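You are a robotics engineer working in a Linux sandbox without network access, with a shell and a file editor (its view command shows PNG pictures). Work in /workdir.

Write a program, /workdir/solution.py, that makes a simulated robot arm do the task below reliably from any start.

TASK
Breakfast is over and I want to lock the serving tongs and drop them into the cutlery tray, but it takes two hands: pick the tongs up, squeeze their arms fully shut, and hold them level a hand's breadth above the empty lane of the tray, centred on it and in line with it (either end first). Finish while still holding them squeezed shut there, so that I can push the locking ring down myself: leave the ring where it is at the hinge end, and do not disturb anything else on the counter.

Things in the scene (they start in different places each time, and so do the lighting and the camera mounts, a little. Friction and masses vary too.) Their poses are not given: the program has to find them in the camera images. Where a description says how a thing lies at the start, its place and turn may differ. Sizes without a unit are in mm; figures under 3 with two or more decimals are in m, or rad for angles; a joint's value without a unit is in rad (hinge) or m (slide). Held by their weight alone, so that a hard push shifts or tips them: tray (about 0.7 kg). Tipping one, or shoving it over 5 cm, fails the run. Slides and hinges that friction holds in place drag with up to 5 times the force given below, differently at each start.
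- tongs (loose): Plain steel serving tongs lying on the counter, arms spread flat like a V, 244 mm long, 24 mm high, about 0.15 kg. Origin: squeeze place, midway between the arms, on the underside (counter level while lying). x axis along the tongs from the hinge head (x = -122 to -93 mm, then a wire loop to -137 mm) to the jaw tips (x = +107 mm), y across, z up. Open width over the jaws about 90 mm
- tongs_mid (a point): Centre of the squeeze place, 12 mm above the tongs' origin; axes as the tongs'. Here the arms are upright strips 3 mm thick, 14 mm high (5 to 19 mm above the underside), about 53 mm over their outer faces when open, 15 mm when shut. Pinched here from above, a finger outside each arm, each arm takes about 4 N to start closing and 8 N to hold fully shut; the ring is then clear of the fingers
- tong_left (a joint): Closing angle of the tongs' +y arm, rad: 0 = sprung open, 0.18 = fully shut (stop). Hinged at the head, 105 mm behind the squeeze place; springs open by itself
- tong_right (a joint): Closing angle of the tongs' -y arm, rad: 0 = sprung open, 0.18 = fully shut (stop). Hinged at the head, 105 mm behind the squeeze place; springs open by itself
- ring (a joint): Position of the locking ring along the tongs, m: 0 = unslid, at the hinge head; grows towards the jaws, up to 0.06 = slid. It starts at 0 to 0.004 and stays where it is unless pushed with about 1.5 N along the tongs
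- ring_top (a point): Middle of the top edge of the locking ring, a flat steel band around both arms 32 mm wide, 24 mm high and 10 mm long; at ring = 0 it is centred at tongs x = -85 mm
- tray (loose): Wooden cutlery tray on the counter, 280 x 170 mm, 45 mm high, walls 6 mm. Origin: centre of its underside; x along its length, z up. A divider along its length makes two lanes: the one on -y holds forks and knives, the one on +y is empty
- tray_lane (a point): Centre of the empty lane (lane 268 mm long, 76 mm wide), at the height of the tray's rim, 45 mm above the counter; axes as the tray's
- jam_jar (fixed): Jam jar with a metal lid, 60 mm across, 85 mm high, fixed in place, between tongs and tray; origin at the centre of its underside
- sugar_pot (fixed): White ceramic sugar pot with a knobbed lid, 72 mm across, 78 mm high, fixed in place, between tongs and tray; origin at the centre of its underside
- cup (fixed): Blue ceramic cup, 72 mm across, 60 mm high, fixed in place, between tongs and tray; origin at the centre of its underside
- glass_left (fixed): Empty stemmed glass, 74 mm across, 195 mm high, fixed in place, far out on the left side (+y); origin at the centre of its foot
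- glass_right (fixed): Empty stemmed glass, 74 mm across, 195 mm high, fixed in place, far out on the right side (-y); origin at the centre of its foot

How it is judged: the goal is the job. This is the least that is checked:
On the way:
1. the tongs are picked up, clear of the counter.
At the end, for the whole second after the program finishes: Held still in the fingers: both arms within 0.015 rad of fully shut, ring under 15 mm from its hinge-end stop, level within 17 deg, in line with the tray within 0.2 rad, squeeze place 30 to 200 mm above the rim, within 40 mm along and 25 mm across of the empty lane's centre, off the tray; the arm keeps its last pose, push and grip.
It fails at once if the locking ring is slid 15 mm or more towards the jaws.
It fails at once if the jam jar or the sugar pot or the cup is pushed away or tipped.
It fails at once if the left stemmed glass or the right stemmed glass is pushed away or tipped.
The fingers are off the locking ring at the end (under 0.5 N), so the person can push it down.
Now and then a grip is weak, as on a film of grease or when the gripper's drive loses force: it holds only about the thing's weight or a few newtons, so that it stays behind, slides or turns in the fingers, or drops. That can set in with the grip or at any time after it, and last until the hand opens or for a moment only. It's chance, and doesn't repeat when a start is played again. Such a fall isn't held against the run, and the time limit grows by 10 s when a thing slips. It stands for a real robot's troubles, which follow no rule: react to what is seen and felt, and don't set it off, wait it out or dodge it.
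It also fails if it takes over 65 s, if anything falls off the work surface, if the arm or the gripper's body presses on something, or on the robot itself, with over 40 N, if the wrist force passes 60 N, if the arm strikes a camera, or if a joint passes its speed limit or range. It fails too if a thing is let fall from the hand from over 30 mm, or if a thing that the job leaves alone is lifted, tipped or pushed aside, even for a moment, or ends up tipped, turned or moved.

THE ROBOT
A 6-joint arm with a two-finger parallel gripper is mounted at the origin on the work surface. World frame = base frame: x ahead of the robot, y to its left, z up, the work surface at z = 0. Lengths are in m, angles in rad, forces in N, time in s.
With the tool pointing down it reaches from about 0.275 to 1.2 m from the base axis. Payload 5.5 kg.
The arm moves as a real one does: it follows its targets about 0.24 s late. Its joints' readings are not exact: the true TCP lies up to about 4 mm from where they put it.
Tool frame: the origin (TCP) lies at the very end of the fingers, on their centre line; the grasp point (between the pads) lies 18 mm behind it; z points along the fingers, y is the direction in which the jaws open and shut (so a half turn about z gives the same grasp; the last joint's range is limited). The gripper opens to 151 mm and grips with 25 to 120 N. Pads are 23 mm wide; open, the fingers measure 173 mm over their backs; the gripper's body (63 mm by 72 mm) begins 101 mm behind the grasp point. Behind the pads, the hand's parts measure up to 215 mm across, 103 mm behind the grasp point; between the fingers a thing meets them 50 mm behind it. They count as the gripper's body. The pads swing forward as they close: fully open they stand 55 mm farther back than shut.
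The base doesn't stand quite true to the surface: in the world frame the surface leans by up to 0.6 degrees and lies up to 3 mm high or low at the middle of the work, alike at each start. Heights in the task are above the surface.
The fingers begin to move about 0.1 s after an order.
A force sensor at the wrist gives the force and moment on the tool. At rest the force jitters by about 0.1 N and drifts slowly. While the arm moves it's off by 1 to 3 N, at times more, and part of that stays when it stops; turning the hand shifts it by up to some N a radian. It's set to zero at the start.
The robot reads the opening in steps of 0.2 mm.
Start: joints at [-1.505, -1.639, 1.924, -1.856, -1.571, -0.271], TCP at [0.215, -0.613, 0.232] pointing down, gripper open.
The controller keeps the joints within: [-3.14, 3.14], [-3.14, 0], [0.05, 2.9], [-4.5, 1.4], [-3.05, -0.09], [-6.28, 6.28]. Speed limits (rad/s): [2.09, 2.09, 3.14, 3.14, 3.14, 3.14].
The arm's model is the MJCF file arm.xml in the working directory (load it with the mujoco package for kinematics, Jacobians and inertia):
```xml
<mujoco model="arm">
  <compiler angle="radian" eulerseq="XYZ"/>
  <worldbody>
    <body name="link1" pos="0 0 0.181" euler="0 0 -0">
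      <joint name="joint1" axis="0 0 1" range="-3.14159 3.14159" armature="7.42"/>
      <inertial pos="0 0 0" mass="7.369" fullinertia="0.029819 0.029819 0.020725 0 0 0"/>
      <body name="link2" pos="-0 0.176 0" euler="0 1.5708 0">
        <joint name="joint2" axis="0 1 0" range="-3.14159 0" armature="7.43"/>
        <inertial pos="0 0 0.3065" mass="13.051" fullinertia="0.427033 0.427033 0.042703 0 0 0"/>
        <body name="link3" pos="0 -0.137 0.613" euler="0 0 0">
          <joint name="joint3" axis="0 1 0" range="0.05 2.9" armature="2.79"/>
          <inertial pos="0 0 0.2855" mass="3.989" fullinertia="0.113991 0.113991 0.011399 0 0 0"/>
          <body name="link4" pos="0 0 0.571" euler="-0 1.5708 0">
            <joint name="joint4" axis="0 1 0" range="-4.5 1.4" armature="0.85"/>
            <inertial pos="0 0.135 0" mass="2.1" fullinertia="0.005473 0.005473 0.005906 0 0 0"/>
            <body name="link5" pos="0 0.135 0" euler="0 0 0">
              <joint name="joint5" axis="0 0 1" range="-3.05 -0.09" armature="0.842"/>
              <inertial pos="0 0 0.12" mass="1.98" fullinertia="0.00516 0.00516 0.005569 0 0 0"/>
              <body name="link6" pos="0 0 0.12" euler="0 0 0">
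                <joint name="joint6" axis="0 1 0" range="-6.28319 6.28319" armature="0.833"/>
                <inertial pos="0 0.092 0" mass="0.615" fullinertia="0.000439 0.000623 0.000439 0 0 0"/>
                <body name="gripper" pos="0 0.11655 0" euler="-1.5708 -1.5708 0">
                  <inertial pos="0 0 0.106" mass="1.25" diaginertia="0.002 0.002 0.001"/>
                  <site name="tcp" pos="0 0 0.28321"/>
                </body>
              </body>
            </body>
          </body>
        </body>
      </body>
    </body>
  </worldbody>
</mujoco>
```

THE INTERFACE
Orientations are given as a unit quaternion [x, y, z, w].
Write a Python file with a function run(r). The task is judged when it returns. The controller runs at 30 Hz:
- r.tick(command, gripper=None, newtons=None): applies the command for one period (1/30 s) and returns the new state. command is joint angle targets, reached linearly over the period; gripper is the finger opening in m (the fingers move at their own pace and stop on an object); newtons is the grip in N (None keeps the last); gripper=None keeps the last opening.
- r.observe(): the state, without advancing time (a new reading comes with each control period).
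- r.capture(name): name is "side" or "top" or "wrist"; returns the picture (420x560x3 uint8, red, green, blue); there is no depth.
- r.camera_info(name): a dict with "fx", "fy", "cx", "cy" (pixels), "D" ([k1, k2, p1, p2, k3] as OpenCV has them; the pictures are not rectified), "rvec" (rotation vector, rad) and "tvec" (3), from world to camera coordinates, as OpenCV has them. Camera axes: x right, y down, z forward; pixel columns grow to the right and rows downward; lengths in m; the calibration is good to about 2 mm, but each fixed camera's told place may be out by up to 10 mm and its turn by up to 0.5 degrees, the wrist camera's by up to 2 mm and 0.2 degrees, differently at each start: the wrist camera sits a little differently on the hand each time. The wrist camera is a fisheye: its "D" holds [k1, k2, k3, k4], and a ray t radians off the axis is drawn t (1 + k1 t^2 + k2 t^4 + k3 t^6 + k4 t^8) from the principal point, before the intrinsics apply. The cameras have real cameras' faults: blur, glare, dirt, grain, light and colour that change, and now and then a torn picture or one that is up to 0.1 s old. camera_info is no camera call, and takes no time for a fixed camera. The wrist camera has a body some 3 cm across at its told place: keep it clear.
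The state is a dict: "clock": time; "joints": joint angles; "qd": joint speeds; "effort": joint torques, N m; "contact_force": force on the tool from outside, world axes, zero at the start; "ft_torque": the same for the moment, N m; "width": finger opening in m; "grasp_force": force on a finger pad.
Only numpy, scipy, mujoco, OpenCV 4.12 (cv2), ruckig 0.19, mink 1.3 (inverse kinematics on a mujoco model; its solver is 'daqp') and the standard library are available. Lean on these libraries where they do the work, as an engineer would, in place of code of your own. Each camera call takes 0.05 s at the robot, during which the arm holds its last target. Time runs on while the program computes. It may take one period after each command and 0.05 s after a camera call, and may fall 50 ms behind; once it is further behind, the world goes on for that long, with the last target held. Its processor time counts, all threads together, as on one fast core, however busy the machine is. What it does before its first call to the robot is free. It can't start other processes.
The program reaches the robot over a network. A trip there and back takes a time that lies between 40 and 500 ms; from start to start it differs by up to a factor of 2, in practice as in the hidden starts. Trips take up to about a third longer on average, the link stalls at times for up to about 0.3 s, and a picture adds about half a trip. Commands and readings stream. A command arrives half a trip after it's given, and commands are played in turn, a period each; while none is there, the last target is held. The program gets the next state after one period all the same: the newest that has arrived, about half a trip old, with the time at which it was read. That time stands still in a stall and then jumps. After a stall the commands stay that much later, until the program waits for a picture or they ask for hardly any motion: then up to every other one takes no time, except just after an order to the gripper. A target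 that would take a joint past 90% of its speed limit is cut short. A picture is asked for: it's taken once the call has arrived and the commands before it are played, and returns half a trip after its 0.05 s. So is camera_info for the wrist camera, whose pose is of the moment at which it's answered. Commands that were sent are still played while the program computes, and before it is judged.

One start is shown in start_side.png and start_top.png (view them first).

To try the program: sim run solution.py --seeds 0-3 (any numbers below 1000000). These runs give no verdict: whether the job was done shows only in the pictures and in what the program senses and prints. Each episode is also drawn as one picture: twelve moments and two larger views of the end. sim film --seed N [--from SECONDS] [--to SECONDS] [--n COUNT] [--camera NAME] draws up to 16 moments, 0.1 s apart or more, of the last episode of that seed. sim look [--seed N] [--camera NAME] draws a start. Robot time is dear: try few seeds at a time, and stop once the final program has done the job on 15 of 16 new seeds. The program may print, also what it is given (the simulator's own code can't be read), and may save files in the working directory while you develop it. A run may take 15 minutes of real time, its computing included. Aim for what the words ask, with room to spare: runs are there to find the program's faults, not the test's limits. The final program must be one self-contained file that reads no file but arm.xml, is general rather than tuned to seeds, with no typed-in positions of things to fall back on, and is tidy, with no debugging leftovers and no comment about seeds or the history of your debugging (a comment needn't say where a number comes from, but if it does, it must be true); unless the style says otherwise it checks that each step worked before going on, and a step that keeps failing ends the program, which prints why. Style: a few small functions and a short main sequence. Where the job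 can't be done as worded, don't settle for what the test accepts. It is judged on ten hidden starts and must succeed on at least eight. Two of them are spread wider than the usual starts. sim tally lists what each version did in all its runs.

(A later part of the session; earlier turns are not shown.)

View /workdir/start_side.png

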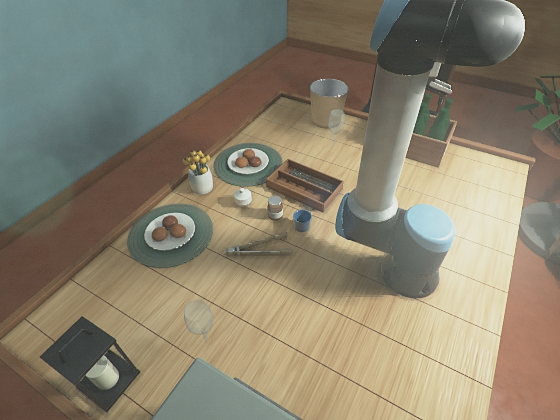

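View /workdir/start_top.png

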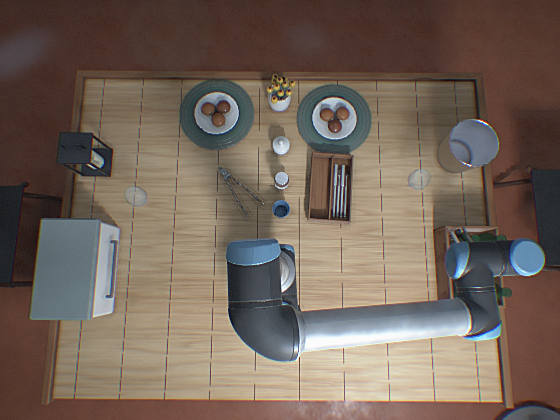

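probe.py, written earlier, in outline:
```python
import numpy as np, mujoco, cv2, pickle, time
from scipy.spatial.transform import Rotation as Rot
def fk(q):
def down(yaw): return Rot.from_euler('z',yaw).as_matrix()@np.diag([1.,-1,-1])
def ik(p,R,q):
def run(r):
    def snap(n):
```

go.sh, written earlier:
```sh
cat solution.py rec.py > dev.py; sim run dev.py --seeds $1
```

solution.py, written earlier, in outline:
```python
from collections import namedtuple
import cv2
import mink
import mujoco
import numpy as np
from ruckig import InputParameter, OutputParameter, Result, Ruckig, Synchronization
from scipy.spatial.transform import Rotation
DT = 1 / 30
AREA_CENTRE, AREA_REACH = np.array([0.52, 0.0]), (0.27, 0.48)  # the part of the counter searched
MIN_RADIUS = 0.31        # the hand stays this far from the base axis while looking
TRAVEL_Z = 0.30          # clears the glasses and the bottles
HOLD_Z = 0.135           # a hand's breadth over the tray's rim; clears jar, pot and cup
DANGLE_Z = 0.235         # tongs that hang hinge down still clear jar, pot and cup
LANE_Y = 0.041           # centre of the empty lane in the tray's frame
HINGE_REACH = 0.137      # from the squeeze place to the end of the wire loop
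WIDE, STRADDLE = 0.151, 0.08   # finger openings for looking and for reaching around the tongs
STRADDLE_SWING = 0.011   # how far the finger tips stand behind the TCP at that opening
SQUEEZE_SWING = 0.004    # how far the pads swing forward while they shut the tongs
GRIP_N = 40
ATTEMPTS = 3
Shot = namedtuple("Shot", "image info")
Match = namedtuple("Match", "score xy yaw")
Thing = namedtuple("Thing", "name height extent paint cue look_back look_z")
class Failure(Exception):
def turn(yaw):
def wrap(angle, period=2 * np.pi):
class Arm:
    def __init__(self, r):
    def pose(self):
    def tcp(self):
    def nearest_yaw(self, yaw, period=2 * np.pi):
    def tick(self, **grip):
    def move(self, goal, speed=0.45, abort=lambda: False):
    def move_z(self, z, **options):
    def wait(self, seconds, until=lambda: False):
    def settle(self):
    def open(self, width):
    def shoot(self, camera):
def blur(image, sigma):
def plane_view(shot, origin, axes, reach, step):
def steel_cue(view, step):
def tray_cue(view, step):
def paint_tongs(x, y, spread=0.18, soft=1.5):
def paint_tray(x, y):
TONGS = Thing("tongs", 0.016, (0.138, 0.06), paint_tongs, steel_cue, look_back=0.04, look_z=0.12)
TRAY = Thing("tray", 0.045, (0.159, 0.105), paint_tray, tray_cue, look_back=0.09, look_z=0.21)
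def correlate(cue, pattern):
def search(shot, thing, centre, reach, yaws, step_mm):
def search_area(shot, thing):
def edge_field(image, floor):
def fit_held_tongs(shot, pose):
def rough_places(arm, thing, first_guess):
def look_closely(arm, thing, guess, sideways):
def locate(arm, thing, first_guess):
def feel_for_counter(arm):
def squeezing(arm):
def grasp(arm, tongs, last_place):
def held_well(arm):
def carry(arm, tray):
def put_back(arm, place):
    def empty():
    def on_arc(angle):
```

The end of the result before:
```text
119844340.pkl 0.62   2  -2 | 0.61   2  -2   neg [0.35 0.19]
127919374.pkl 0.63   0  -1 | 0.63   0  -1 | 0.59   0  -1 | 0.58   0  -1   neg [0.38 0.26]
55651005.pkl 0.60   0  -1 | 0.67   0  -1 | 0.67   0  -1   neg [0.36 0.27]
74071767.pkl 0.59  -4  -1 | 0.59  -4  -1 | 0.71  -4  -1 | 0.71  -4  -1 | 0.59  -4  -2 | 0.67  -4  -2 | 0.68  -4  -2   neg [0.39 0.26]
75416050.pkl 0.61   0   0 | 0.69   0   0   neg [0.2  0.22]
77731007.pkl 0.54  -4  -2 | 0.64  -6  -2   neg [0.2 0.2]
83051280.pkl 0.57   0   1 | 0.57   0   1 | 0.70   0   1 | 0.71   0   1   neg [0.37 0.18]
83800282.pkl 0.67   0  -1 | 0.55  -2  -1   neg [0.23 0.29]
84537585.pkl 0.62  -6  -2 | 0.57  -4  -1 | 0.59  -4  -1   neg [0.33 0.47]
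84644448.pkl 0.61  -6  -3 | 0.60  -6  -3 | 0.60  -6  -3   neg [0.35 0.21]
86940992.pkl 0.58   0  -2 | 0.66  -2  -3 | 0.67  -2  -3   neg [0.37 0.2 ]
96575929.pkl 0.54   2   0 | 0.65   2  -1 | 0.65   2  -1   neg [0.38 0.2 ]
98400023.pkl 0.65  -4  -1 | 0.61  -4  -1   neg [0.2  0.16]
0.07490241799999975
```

```bash
cd /workdir; (sh go.sh 13; sh go.sh 16-22) | grep -v drawn | tee out.txt
```

```text
seed 13: ran (28.48 s, 0.97 s of it while the program computed)
  peaks (forces smoothed over 0.04 s; joint_speed as a share of its limit): {'wrist_N': 29.67, 'joint_speed': 0.66}
  printed:
    tray: match 0.80 at [ 0.524 -0.235], yaw -0.11
    tray: match 0.81 at [ 0.523 -0.234], yaw -0.11
    tongs: match 0.82 at [0.505 0.199], yaw 1.66
    tongs: match 0.82 at [0.505 0.199], yaw 1.64
    hold: match 0.58, pitch -2 deg, slide -2 mm, opening 11.2 mm
    hold: match 0.67, pitch -4 deg, slide -2 mm, opening 11.2 mm
    done: the tongs are held shut over the empty lane
    data/run_74071767.pkl
1 run
seed 16: ran (29.74 s, 1.11 s of it while the program computed)
  peaks (forces smoothed over 0.04 s; joint_speed as a share of its limit): {'wrist_N': 24.64, 'joint_speed': 0.63}
  printed:
    tray: match 0.76 at [0.408 0.348], yaw 0.40
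    tray: match 0.77 at [0.409 0.349], yaw 0.38
    tongs: match 0.83 at [ 0.578 -0.243], yaw -2.56
    tongs: match 0.82 at [ 0.578 -0.243], yaw -2.56
    hold: match 0.63, pitch 0 deg, slide -2 mm, opening 11.2 mm
    hold: match 0.64, pitch -2 deg, slide -2 mm, opening 11.2 mm
    done: the tongs are held shut over the empty lane
    data/run_93430191.pkl
seed 17: ran (28.39 s, 1.1 s of it while the program computed)
  peaks (forces smoothed over 0.04 s; joint_speed as a share of its limit): {'wrist_N': 31.35, 'joint_speed': 0.67}
  printed:
    tray: match 0.83 at [0.447 0.272], yaw 0.15
    tray: match 0.80 at [0.447 0.272], yaw 0.15
    tongs: match 0.83 at [ 0.46  -0.262], yaw -0.58
    tongs: match 0.86 at [ 0.462 -0.26 ], yaw -0.58
    hold: match 0.62, pitch -4 deg, slide -3 mm, opening 11.4 mm
    hold: match 0.57, pitch -2 deg, slide -3 mm, opening 11.4 mm
    done: the tongs are held shut over the empty lane
    data/run_90210309.pkl
seed 18: ran (27.38 s, 1.21 s of it while the program computed)
  peaks (forces smoothed over 0.04 s; joint_speed as a share of its limit): {'wrist_N': 29.94, 'joint_speed': 0.65}
  printed:
    tray: match 0.79 at [ 0.433 -0.233], yaw 0.19
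    tray: match 0.78 at [ 0.429 -0.239], yaw 0.21
    tray: match 0.77 at [ 0.428 -0.237], yaw 0.21
    tongs: match 0.77 at [0.407 0.297], yaw -0.30
    tongs: match 0.83 at [0.407 0.296], yaw -0.30
    hold: match 0.61, pitch 0 deg, slide -2 mm, opening 11.2 mm
    hold: match 0.71, pitch -2 deg, slide -3 mm, opening 11.2 mm
    done: the tongs are held shut over the empty lane
    data/run_120908229.pkl
seed 19: ran (28.17 s, 1.08 s of it while the program computed)
  peaks (forces smoothed over 0.04 s; joint_speed as a share of its limit): {'wrist_N': 28.37, 'joint_speed': 0.63}
  printed:
    tray: match 0.79 at [ 0.519 -0.311], yaw 0.04
    tray: match 0.81 at [ 0.515 -0.312], yaw 0.06
    tongs: match 0.81 at [0.514 0.266], yaw 2.68
    tongs: match 0.83 at [0.514 0.264], yaw 2.66
    hold: match 0.45, pitch -4 deg, slide 0 mm, opening 11.4 mm
    hold: match 0.56, pitch 0 deg, slide 1 mm, opening 11.4 mm
    done: the tongs are held shut over the empty lane
    data/run_68100235.pkl
seed 20: ran (26.37 s, 1.07 s of it while the program computed)
  peaks (forces smoothed over 0.04 s; joint_speed as a share of its limit): {'wrist_N': 30.57, 'joint_speed': 0.69}
  printed:
    tray: match 0.77 at [ 0.447 -0.265], yaw 0.59
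    tray: match 0.77 at [ 0.445 -0.265], yaw 0.59
    tongs: match 0.81 at [0.538 0.132], yaw 2.90
    tongs: match 0.81 at [0.537 0.131], yaw 2.88
    hold: match 0.63, pitch 2 deg, slide -1 mm, opening 11.4 mm
    hold: match 0.67, pitch -4 deg, slide -2 mm, opening 11.4 mm
    done: the tongs are held shut over the empty lane
    data/run_81883573.pkl
seed 21: ran (26.18 s, 1.04 s of it while the program computed)
  peaks (forces smoothed over 0.04 s; joint_speed as a share of its limit): {'wrist_N': 25.73, 'joint_speed': 0.6}
  printed:
    tray: match 0.75 at [ 0.508 -0.178], yaw -0.56
    tray: match 0.74 at [ 0.508 -0.177], yaw -0.54
    tongs: match 0.85 at [0.492 0.342], yaw 0.06
    tongs: match 0.85 at [0.493 0.341], yaw 0.06
    hold: match 0.58, pitch 0 deg, slide -2 mm, opening 11.2 mm
    hold: match 0.62, pitch -4 deg, slide -3 mm, opening 11.2 mm
    done: the tongs are held shut over the empty lane
    data/run_82752467.pkl
seed 22: ran (25.67 s, 1.07 s of it while the program computed)
  peaks (forces smoothed over 0.04 s; joint_speed as a share of its limit): {'wrist_N': 25.69, 'joint_speed': 0.69}
  printed:
    tray: match 0.87 at [ 0.506 -0.272], yaw 0.42
    tray: match 0.85 at [ 0.504 -0.269], yaw 0.42
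    tongs: match 0.82 at [0.523 0.295], yaw -1.51
    tongs: match 0.82 at [0.523 0.294], yaw -1.51
    hold: match 0.62, pitch -2 deg, slide -2 mm, opening 11.2 mm
    hold: match 0.58, pitch -2 deg, slide -2 mm, opening 11.2 mm
    done: the tongs are held shut over the empty lane
    data/run_82556217.pkl
7 run
```

```bash
cd /workdir; cat > g.py <<'E'
import pickle,sys,cv2,numpy as np,re
fs=re.findall(r'data/run\S+',open('out.txt').read()); I=[]
for f in fs:
    sh,tr=pickle.load(open(f,'rb'))
    I+=[cv2.resize(s[1][90:270,205:355,::-1],None,fx=1.6,fy=1.6,interpolation=cv2.INTER_CUBIC) for s in sh[-int(sys.argv[1]):]]
while len(I)%8: I.append(I[0]*0)
cv2.imwrite('m.png',np.vstack([np.hstack(I[i:i+8]) for i in range(0,len(I),8)]))
E
python g.py 2
cat > inj.py <<'E'
from scipy.spatial.transform import Rotation as _R
class Inj(Rec):
    closed=None; done=False; t0=None
    def tick(s,c,**k):
        t=s.r.observe()['clock']
        if k.get('gripper')==0.0 and s.closed is None: s.closed=t
        if s.closed is not None and not s.done:
            if s.t0 is None and t>s.closed+DELAY: s.t0=t; k=dict(gripper=WIDTH); print('INJECT',t)
            elif s.t0 is not None:
                if k.get('gripper',0)>0.07: s.done=True
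                elif t>s.t0+DUR: s.done=True; k=dict(gripper=0.0)
        return Rec.tick(s,c,**k)
Rec0=Rec
def run(r):
    R=Inj(r)
    try: _run(R)
    finally:
        f=f'data/inj_{int(R.shots[0][1].sum())}.pkl'; print(f)
        pickle.dump((R.shots,R.tr),open(f,'wb'))
E
cat > gi.sh <<'E'
(cat solution.py rec.py; echo "DELAY,WIDTH,DUR=$2"; cat inj.py) > devi.py; sim run devi.py --seeds $1
E
sh gi.sh 23 0.8,0.07,0.9; sh gi.sh 24 2.2,0.052,1.0
```

View /workdir/m.png

```text
seed 23: ran (36.97 s, 1.44 s of it while the program computed)
  peaks (forces smoothed over 0.04 s; joint_speed as a share of its limit): {'wrist_N': 27.47, 'joint_speed': 0.59}
  printed:
    tray: match 0.81 at [ 0.396 -0.236], yaw -0.21
    tray: match 0.79 at [ 0.397 -0.235], yaw -0.21
    tongs: match 0.79 at [0.581 0.181], yaw 1.06
    tongs: match 0.79 at [0.58  0.178], yaw 1.05
    INJECT 18.6417
    the tongs slipped; starting over
    tongs: match 0.79 at [0.584 0.182], yaw 1.05
    tongs: match 0.78 at [0.584 0.182], yaw 1.05
    hold: match 0.55, pitch -2 deg, slide -2 mm, opening 11.2 mm
    hold: match 0.62, pitch -2 deg, slide -2 mm, opening 11.2 mm
    done: the tongs are held shut over the empty lane
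    data/inj_76917819.pkl
seed 23 drawn, picture: /workdir/pics/film_24_23.png
1 run
seed 24: ran (55.73 s, 1.81 s of it while the program computed)
  peaks (forces smoothed over 0.04 s; joint_speed as a share of its limit): {'wrist_N': 51.04, 'joint_speed': 0.55}
  printed:
    tray: match 0.78 at [ 0.46  -0.352], yaw -0.49
    tray: match 0.77 at [ 0.461 -0.351], yaw -0.47
    tongs: match 0.62 at [0.582 0.253], yaw -1.86
    tongs: match 0.63 at [0.583 0.252], yaw -1.87
    INJECT 23.6
    hold: match 0.56, pitch 0 deg, slide 0 mm, opening 11.4 mm
    the tongs slipped; starting over
    tongs: match 0.29 at [ 0.656 -0.306], yaw -0.28
    tongs: match 0.60 at [0.451 0.028], yaw -2.05
    tongs: match 0.61 at [0.451 0.028], yaw -2.07
    hold: match 0.45, pitch 2 deg, slide -4 mm, opening 11.2 mm
    hold: match 0.58, pitch 2 deg, slide -4 mm, opening 11.2 mm
    done: the tongs are held shut over the empty lane
    data/inj_72006860.pkl
seed 24 drawn, picture: /workdir/pics/film_25_24.png
1 run
```

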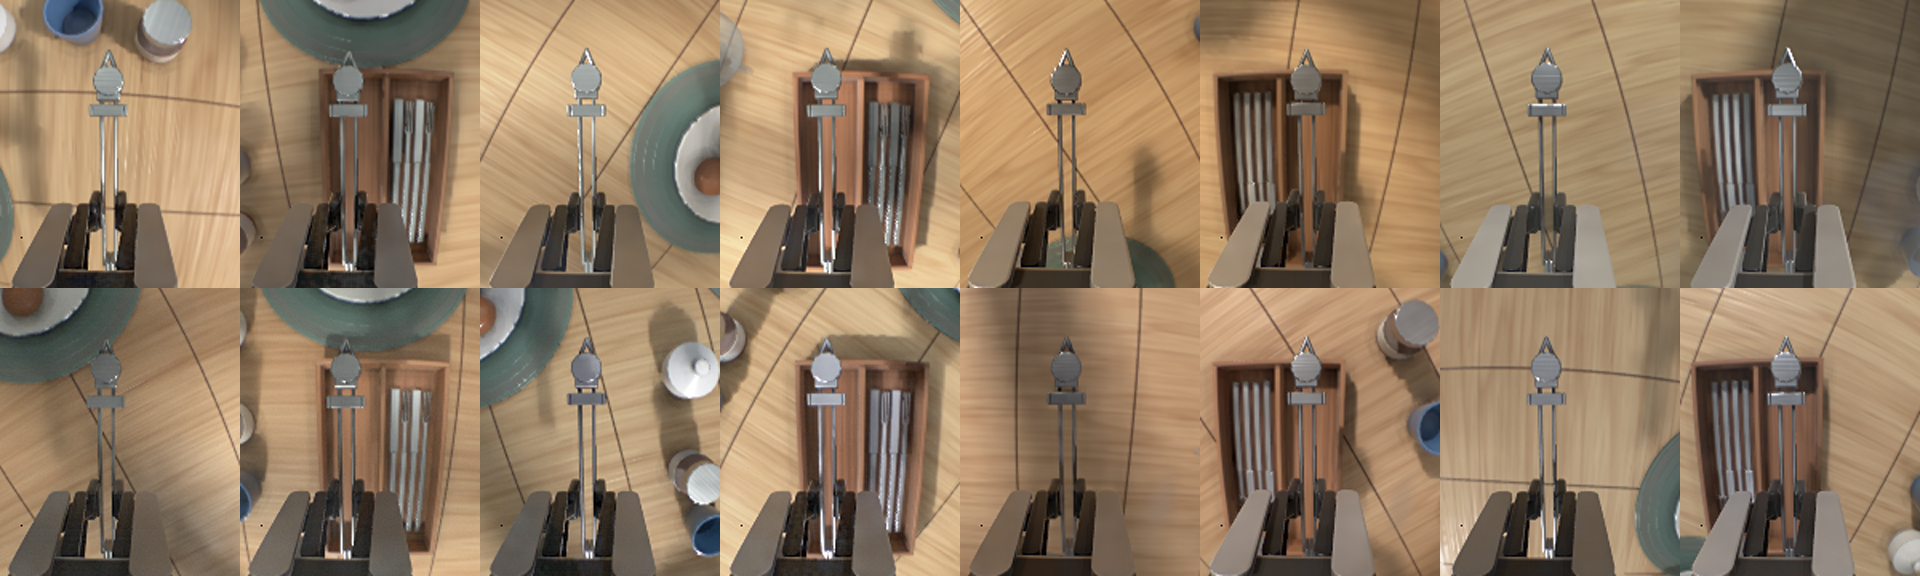

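```bash
cd /workdir; cat > h.py <<'E'
import pickle,sys,cv2,numpy as np
from probe import fk
np.set_printoptions(precision=3,suppress=True)
sh,tr=pickle.load(open(sys.argv[1],'rb'))
for j,(c,k,s) in enumerate(tr):
    if s['clock']>float(sys.argv[2]) and (j%12==0 or np.linalg.norm(s['contact_force'])>33): print('%.2f'%s['clock'],fk(s['joints'])[0],'w %.1f g %.0f'%(s['width']*1e3,s['grasp_force']),s['contact_force'].round(1))
I=[s[1][30:330,120:440,::-1] for s in sh if s[3]['clock']>float(sys.argv[2])]
while len(I)%4: I.append(I[0]*0)
cv2.imwrite('m.png',cv2.resize(np.vstack([np.hstack(I[i:i+4]) for i in range(0,len(I),4)]),None,fx=1.5,fy=1.5))
E
python h.py data/inj_72006860.pkl 22; sim film --seed 24 --from 24 --to 30 --n 12
```

View /workdir/m.png

```text
22.09 [0.583 0.252 0.01 ] w 11.4 g 40 [ 3.2 -2.2 -3.4]
22.50 [0.584 0.252 0.086] w 11.4 g 40 [ 3.  -1.1 -1.7]
23.67 [0.583 0.252 0.135] w 11.4 g 40 [ 3.  -1.1 -1.3]
24.07 [0.583 0.252 0.135] w 25.6 g 7 [ 3.2 -1.1 -1.3]
24.48 [0.578 0.218 0.136] w 52.0 g 0 [ 3.6 -1.  -0.2]
24.88 [0.574 0.117 0.16 ] w 52.0 g 0 [ 2.4 -2.8  0. ]
25.26 [0.576 0.131 0.194] w 15.0 g 0 [ 2.6 -3.  -1. ]
25.68 [0.577 0.208 0.228] w -0.0 g 0 [ 2.5 -0.7  1.2]
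26.07 [0.577 0.22  0.235] w 23.7 g 0 [ 2.9 -1.3  0.4]
26.47 [0.577 0.22  0.235] w 87.7 g 0 [ 3.3 -1.5  0.1]
26.87 [0.577 0.22  0.235] w 146.6 g 0 [ 3.2 -1.4  0. ]
27.27 [0.577 0.22  0.235] w 150.7 g 0 [ 3.3 -1.5  0.1]
28.68 [0.577 0.22  0.235] w 150.7 g 0 [ 3.3 -1.4  0.2]
29.08 [0.581 0.199 0.231] w 150.7 g 0 [2.5 1.8 0.7]
29.48 [0.599 0.079 0.206] w 150.7 g 0 [ 3.6  0.3 -0.1]
29.88 [ 0.623 -0.072  0.175] w 150.7 g 0 [ 3.9 -0.2 -0.8]
30.28 [ 0.647 -0.248  0.14 ] w 150.7 g 0 [ 3.  -1.1  1.3]
31.47 [ 0.657 -0.34   0.12 ] w 150.7 g 0 [ 3.3  1.4 -0.3]
31.87 [ 0.657 -0.34   0.12 ] w 150.7 g 0 [ 3.5  1.2 -0.7]
32.26 [ 0.657 -0.34   0.168] w 150.7 g 0 [ 4.2  1.1 -1.3]
32.67 [ 0.658 -0.341  0.277] w 150.7 g 0 [2.7 0.9 0.8]
33.07 [ 0.652 -0.334  0.298] w 150.7 g 0 [ 4.4  0.9 -0.5]
33.47 [ 0.612 -0.285  0.301] w 150.7 g 0 [2.8 1.1 1.1]
33.86 [ 0.559 -0.22   0.301] w 150.7 g 0 [ 3.8 -0.1  0.1]
34.27 [ 0.502 -0.149  0.301] w 150.7 g 0 [ 2.6 -0.6 -0.1]
34.67 [ 0.445 -0.079  0.301] w 150.7 g 0 [ 1.  -2.5 -0.1]
35.05 [ 0.397 -0.02   0.301] w 150.7 g 0 [ 0.9 -1.4 -0.6]
36.46 [ 0.38 -0.    0.3 ] w 150.7 g 0 [ 1.2 -2.  -0.1]
36.86 [0.381 0.001 0.297] w 150.7 g 0 [ 0.8 -2.1  0.8]
37.25 [0.387 0.004 0.246] w 150.7 g 0 [ 1.  -1.8 -0. ]
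37.65 [0.393 0.007 0.176] w 150.7 g 0 [ 1.3 -2.  -0.5]
38.06 [0.397 0.011 0.126] w 150.7 g 0 [ 2.5 -2.1  0.1]
39.27 [0.399 0.012 0.12 ] w 150.7 g 0 [ 2.6 -1.3  0.3]
39.67 [0.42 0.   0.12] w 150.7 g 0 [ 3.5 -1.2 -1. ]
40.86 [ 0.432 -0.007  0.12 ] w 150.7 g 0 [ 2.4 -1.5 -0.1]
41.27 [ 0.435 -0.003  0.12 ] w 120.2 g 0 [ 2.4 -2.6  0.4]
41.67 [0.448 0.023 0.12 ] w 80.0 g 0 [ 3.  -1.7 -0. ]
42.07 [0.451 0.027 0.113] w 80.0 g 0 [ 1.9 -1.5  1.9]
42.46 [0.452 0.027 0.054] w 80.0 g 0 [ 3.  -1.1 -0.6]
42.86 [0.451 0.027 0.003] w 80.0 g 0 [ 3.2 -1.5 -0.6]
43.26 [ 0.451  0.027 -0.003] w 80.0 g 0 [ 2.7 -1.7 -0.5]
43.67 [ 0.451  0.028 -0.003] w 80.0 g 0 [ 2.5 -1.6 -0.5]
44.07 [ 0.451  0.027 -0.004] w 80.0 g 0 [ 2.6 -1.6 -0.3]
44.47 [ 0.451  0.027 -0.005] w 80.0 g 0 [ 2.6 -1.4 -0.2]
44.87 [ 0.451  0.028 -0.005] w 80.0 g 0 [ 2.5 -1.3 -0. ]
45.27 [ 0.451  0.028 -0.006] w 80.0 g 0 [ 2.3 -1.5  0.2]
45.67 [ 0.451  0.028 -0.007] w 80.0 g 0 [ 2.6 -1.8  0.1]
46.05 [ 0.451  0.028 -0.008] w 80.0 g 0 [ 2.3 -1.6 -0. ]
46.47 [ 0.451  0.028 -0.008] w 80.0 g 0 [ 2.4 -1.3 -0. ]
46.86 [ 0.451  0.028 -0.009] w 80.0 g 0 [ 2.6 -1.2 -0.1]
47.27 [ 0.451  0.027 -0.01 ] w 80.0 g 9 [-4.5 -0.2 17.3]
47.47 [ 0.451  0.027 -0.01 ] w 80.0 g 16 [-10.9   1.4  32.3]
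47.50 [ 0.451  0.027 -0.01 ] w 80.0 g 16 [-11.1   1.5  32.7]
47.64 [ 0.451  0.028 -0.009] w 80.0 g 0 [ 3.1 -1.5 -0.6]
48.07 [0.451 0.027 0.   ] w 80.0 g 0 [ 2.8 -1.3 -0.3]
48.47 [0.451 0.028 0.001] w 80.0 g 0 [ 2.7 -1.5 -0.2]
48.87 [0.453 0.028 0.006] w 32.0 g 38 [16.6 27.1 16.6]
48.90 [0.454 0.029 0.006] w 27.5 g 39 [26.6 46.  22.6]
48.93 [0.454 0.03  0.007] w 22.4 g 29 [26.7 50.2 18.3]
49.23 [0.452 0.027 0.007] w 11.6 g 39 [ 6.   4.1 15.8]
49.67 [0.45  0.028 0.008] w 11.2 g 40 [ 2.4 -0.4 -2.4]
50.07 [0.452 0.027 0.063] w 11.2 g 40 [ 1.9 -2.9 -2. ]
51.22 [0.45  0.028 0.135] w 11.2 g 40 [ 2.6 -1.2 -2. ]
51.64 [0.451 0.027 0.135] w 11.2 g 40 [ 2.5 -0.4 -1.5]
52.04 [ 0.457 -0.023  0.135] w 11.2 g 40 [ 3.6 -1.1 -0.7]
52.44 [ 0.466 -0.128  0.135] w 11.2 g 40 [ 1.3 -3.2 -3. ]
52.84 [ 0.474 -0.238  0.135] w 11.2 g 40 [ 1.5 -2.  -1.5]
53.24 [ 0.479 -0.306  0.135] w 11.2 g 40 [ 0.2 -1.9 -1.5]
picture: /workdir/pics/part_1_24.png
```

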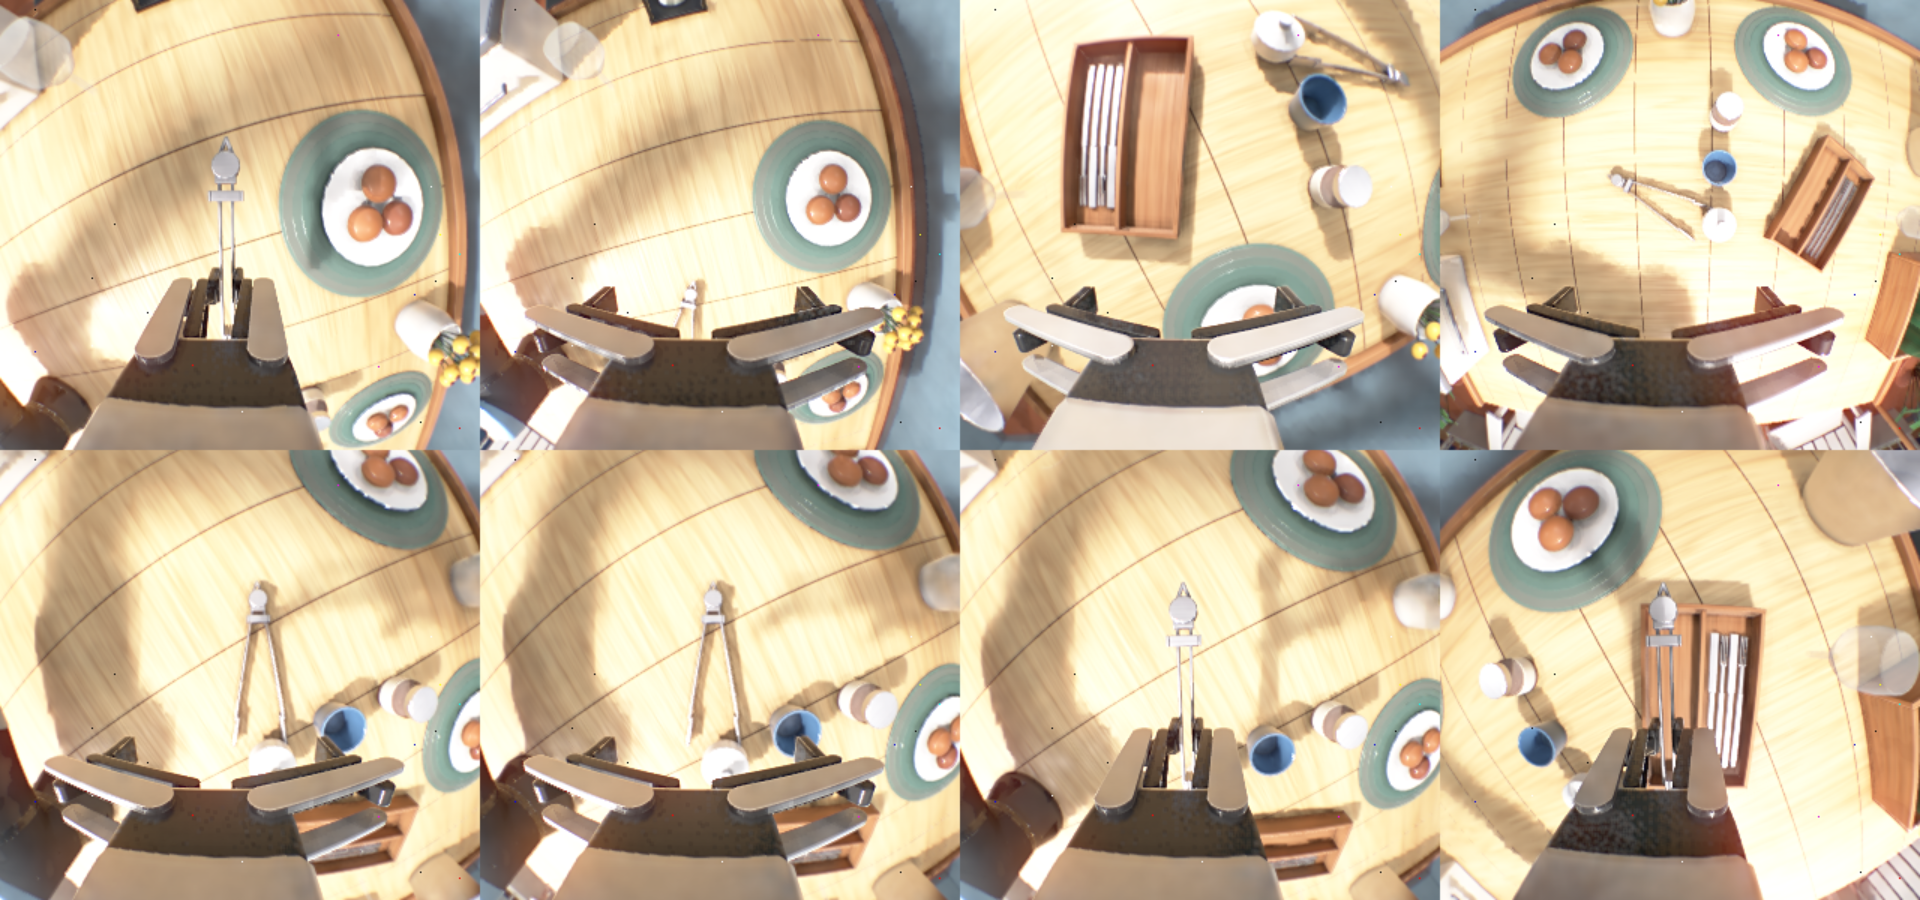

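```bash
cd /workdir; cat > i.py <<'E'
import pickle,glob
from solution import *
for f in sorted(glob.glob('data/run*'))+glob.glob('data/inj_72006860.pkl'):
    sh,tr=pickle.load(open(f,'rb'))
    s0=Shot(*sh[0][1:3])
    print(f,'top tray %.2f tongs %.2f'%(search_area(s0,TRAY).score,search_area(s0,TONGS).score),'| no tongs on counter:',['%.2f'%search_area(Shot(*s[1:3]),TONGS).score for s in sh if s[3]['width']<.06][-3:], '| from tray look %.2f'%search_area(Shot(*sh[1][1:3]),TONGS).score)
print(['%.2f'%search_area(Shot(*s[1:3]),TONGS).score for s in sh])
E
python i.py
```

```text
data/run_119844340.pkl top tray 0.44 tongs 0.50 | no tongs on counter: ['0.54', '0.49'] | from tray look 0.63
data/run_120908229.pkl top tray 0.62 tongs 0.53 | no tongs on counter: ['0.55', '0.53'] | from tray look 0.53
data/run_127919374.pkl top tray 0.59 tongs 0.64 | no tongs on counter: ['0.48', '0.51', '0.51'] | from tray look 0.59
data/run_55651005.pkl top tray 0.56 tongs 0.65 | no tongs on counter: ['0.54', '0.45', '0.46'] | from tray look 0.66
data/run_68100235.pkl top tray 0.64 tongs 0.72 | no tongs on counter: ['0.51', '0.49'] | from tray look 0.51
data/run_74071767.pkl top tray 0.61 tongs 0.66 | no tongs on counter: ['0.52', '0.43'] | from tray look 0.69
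data/run_75416050.pkl top tray 0.65 tongs 0.71 | no tongs on counter: ['0.51', '0.45'] | from tray look 0.69
data/run_77731007.pkl top tray 0.64 tongs 0.62 | no tongs on counter: ['0.42', '0.46'] | from tray look 0.39
data/run_81883573.pkl top tray 0.66 tongs 0.70 | no tongs on counter: ['0.48', '0.52'] | from tray look 0.46
data/run_82556217.pkl top tray 0.66 tongs 0.72 | no tongs on counter: ['0.52', '0.43'] | from tray look 0.68
data/run_82752467.pkl top tray 0.62 tongs 0.74 | no tongs on counter: ['0.52', '0.53'] | from tray look 0.58
data/run_83051280.pkl top tray 0.68 tongs 0.68 | no tongs on counter: ['0.50', '0.42', '0.44'] | from tray look 0.47
data/run_83800282.pkl top tray 0.69 tongs 0.73 | no tongs on counter: ['0.41', '0.45'] | from tray look 0.49
data/run_84537585.pkl top tray 0.66 tongs 0.69 | no tongs on counter: ['0.47', '0.52', '0.49'] | from tray look 0.70
data/run_84644448.pkl top tray 0.73 tongs 0.71 | no tongs on counter: ['0.53', '0.48', '0.47'] | from tray look 0.68
data/run_86940992.pkl top tray 0.68 tongs 0.71 | no tongs on counter: ['0.47', '0.44', '0.42'] | from tray look 0.69
data/run_90210309.pkl top tray 0.65 tongs 0.75 | no tongs on counter: ['0.55', '0.49'] | from tray look 0.68
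data/run_93430191.pkl top tray 0.63 tongs 0.64 | no tongs on counter: ['0.53', '0.51'] | from tray look 0.53
data/run_96575929.pkl top tray 0.65 tongs 0.63 | no tongs on counter: ['0.49', '0.46', '0.46'] | from tray look 0.68
data/run_98400023.pkl top tray 0.65 tongs 0.66 | no tongs on counter: ['0.55', '0.45'] | from tray look 0.54
data/inj_72006860.pkl top tray 0.66 tongs 0.78 | no tongs on counter: ['0.54', '0.49', '0.47'] | from tray look 0.70
['0.78', '0.70', '0.70', '0.59', '0.62', '0.54', '0.51', '0.63', '0.58', '0.56', '0.54', '0.49', '0.47']
```

```bash
cd /workdir; cat > j.py <<'E'
import pickle,glob,solution as S,numpy as np,cv2
from solution import *
from multiprocessing import Pool
c0=S.correlate
def halves(cue,p):
    h=len(p)//2
    return np.minimum(c0(cue[:-h],p[:-h]),c0(cue[h:],p[h:]))
def quarters(cue,p):
    h=len(p)//2; w=int(p.shape[1]*.3); W=p.shape[1]-w
    a=c0(cue[:-h,w:],p[:-h,w:]);b=c0(cue[h:,w:],p[h:,w:]);c=c0(cue[:,:-W],p[:,:-W])
    return (np.minimum(a,b)*2+np.minimum(c,np.maximum(a,b)))/3
def ev(f):
    sh,tr=pickle.load(open(f,'rb')); o=f[9:18]
    for c in (c0,halves,quarters):
        S.correlate=c
        s0=Shot(*sh[0][1:3]); m=search_area(s0,TONGS); t=search_area(s0,TRAY)
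        other=[search(s0,th,np.array([.52,-np.sign(k.xy[1])*.24]),(.27,.24),np.arange(0,6.28,.07),3).score for th,k in ((TONGS,m),(TRAY,t))]
        cl=[s for s in sh if s[3]['width']>.1][-1]
        o+=' | top %.2f/%.2f close %.2f neg %.2f tray %.2f/%.2f'%(m.score,other[0],search(Shot(*cl[1:3]),TONGS,m.xy,(.04,.04),m.yaw+np.linspace(-.15,.15,21),1).score,max(search_area(Shot(*s[1:3]),TONGS).score for s in sh[-2:]),t.score,other[1])
    return o
for o in Pool(4).map(ev,sorted(glob.glob('data/run*'))+glob.glob('data/inj*')): print(o)
E
python j.py
```

```text
119844340 | top 0.50/0.29 close 0.82 neg 0.54 tray 0.44/0.34 | top 0.46/0.30 close 0.81 neg 0.55 tray 0.40/0.30 | top 0.36/0.21 close 0.80 neg 0.29 tray 0.40/0.28
120908229 | top 0.53/0.37 close 0.83 neg 0.55 tray 0.62/0.34 | top 0.47/0.38 close 0.82 neg 0.54 tray 0.58/0.33 | top 0.49/0.22 close 0.82 neg 0.32 tray 0.60/0.31
127919374 | top 0.64/0.37 close 0.83 neg 0.51 tray 0.59/0.34 | top 0.55/0.40 close 0.82 neg 0.53 tray 0.55/0.34 | top 0.42/0.26 close 0.81 neg 0.27 tray 0.52/0.34
55651005. | top 0.65/0.45 close 0.82 neg 0.46 tray 0.56/0.37 | top 0.63/0.41 close 0.81 neg 0.49 tray 0.51/0.30 | top 0.62/0.23 close 0.81 neg 0.28 tray 0.52/0.27
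68100235. | top 0.72/0.40 close 0.83 neg 0.51 tray 0.64/0.33 | top 0.72/0.41 close 0.81 neg 0.49 tray 0.64/0.29 | top 0.69/0.23 close 0.81 neg 0.30 tray 0.64/0.30
74071767. | top 0.66/0.32 close 0.82 neg 0.52 tray 0.61/0.29 | top 0.66/0.33 close 0.80 neg 0.55 tray 0.59/0.28 | top 0.61/0.20 close 0.81 neg 0.28 tray 0.59/0.27
75416050. | top 0.71/0.45 close 0.83 neg 0.51 tray 0.65/0.37 | top 0.69/0.43 close 0.82 neg 0.46 tray 0.58/0.35 | top 0.66/0.28 close 0.82 neg 0.29 tray 0.52/0.37
77731007. | top 0.62/0.34 close 0.76 neg 0.46 tray 0.64/0.30 | top 0.61/0.32 close 0.75 neg 0.45 tray 0.53/0.29 | top 0.58/0.21 close 0.70 neg 0.28 tray 0.53/0.26
81883573. | top 0.70/0.40 close 0.81 neg 0.52 tray 0.66/0.43 | top 0.67/0.40 close 0.80 neg 0.52 tray 0.59/0.38 | top 0.68/0.25 close 0.79 neg 0.28 tray 0.61/0.36
82556217. | top 0.72/0.38 close 0.82 neg 0.52 tray 0.66/0.31 | top 0.71/0.39 close 0.81 neg 0.48 tray 0.62/0.28 | top 0.71/0.44 close 0.81 neg 0.35 tray 0.60/0.29
82752467. | top 0.74/0.44 close 0.85 neg 0.53 tray 0.62/0.34 | top 0.73/0.39 close 0.84 neg 0.53 tray 0.58/0.32 | top 0.70/0.21 close 0.84 neg 0.32 tray 0.55/0.33
83051280. | top 0.68/0.38 close 0.76 neg 0.44 tray 0.68/0.36 | top 0.68/0.38 close 0.76 neg 0.45 tray 0.67/0.31 | top 0.68/0.27 close 0.77 neg 0.28 tray 0.68/0.32
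83800282. | top 0.73/0.51 close 0.79 neg 0.45 tray 0.69/0.33 | top 0.72/0.40 close 0.78 neg 0.46 tray 0.67/0.33 | top 0.70/0.22 close 0.78 neg 0.28 tray 0.65/0.32
84537585. | top 0.69/0.50 close 0.83 neg 0.52 tray 0.66/0.36 | top 0.69/0.47 close 0.83 neg 0.54 tray 0.61/0.31 | top 0.65/0.54 close 0.81 neg 0.48 tray 0.63/0.29
84644448. | top 0.71/0.44 close 0.84 neg 0.48 tray 0.73/0.37 | top 0.69/0.40 close 0.83 neg 0.50 tray 0.71/0.34 | top 0.66/0.22 close 0.83 neg 0.26 tray 0.71/0.30
86940992. | top 0.71/0.48 close 0.80 neg 0.44 tray 0.68/0.31 | top 0.72/0.46 close 0.80 neg 0.48 tray 0.63/0.29 | top 0.66/0.24 close 0.78 neg 0.26 tray 0.66/0.29
90210309. | top 0.75/0.42 close 0.86 neg 0.55 tray 0.65/0.30 | top 0.73/0.39 close 0.85 neg 0.54 tray 0.65/0.33 | top 0.71/0.24 close 0.80 neg 0.29 tray 0.63/0.32
93430191. | top 0.64/0.39 close 0.82 neg 0.53 tray 0.63/0.30 | top 0.62/0.37 close 0.82 neg 0.54 tray 0.59/0.27 | top 0.55/0.30 close 0.80 neg 0.33 tray 0.60/0.27
96575929. | top 0.63/0.38 close 0.81 neg 0.46 tray 0.65/0.34 | top 0.61/0.36 close 0.80 neg 0.47 tray 0.62/0.32 | top 0.58/0.27 close 0.80 neg 0.29 tray 0.61/0.29
98400023. | top 0.66/0.47 close 0.82 neg 0.55 tray 0.65/0.33 | top 0.65/0.39 close 0.81 neg 0.54 tray 0.62/0.33 | top 0.63/0.26 close 0.77 neg 0.29 tray 0.61/0.32
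72006860. | top 0.78/0.44 close 0.13 neg 0.49 tray 0.66/0.39 | top 0.78/0.46 close 0.11 neg 0.51 tray 0.64/0.35 | top 0.75/0.28 close 0.14 neg 0.32 tray 0.62/0.28
76917819. | top 0.70/0.41 close 0.78 neg 0.54 tray 0.68/0.32 | top 0.68/0.43 close 0.77 neg 0.53 tray 0.69/0.30 | top 0.57/0.27 close 0.76 neg 0.29 tray 0.69/0.30
```

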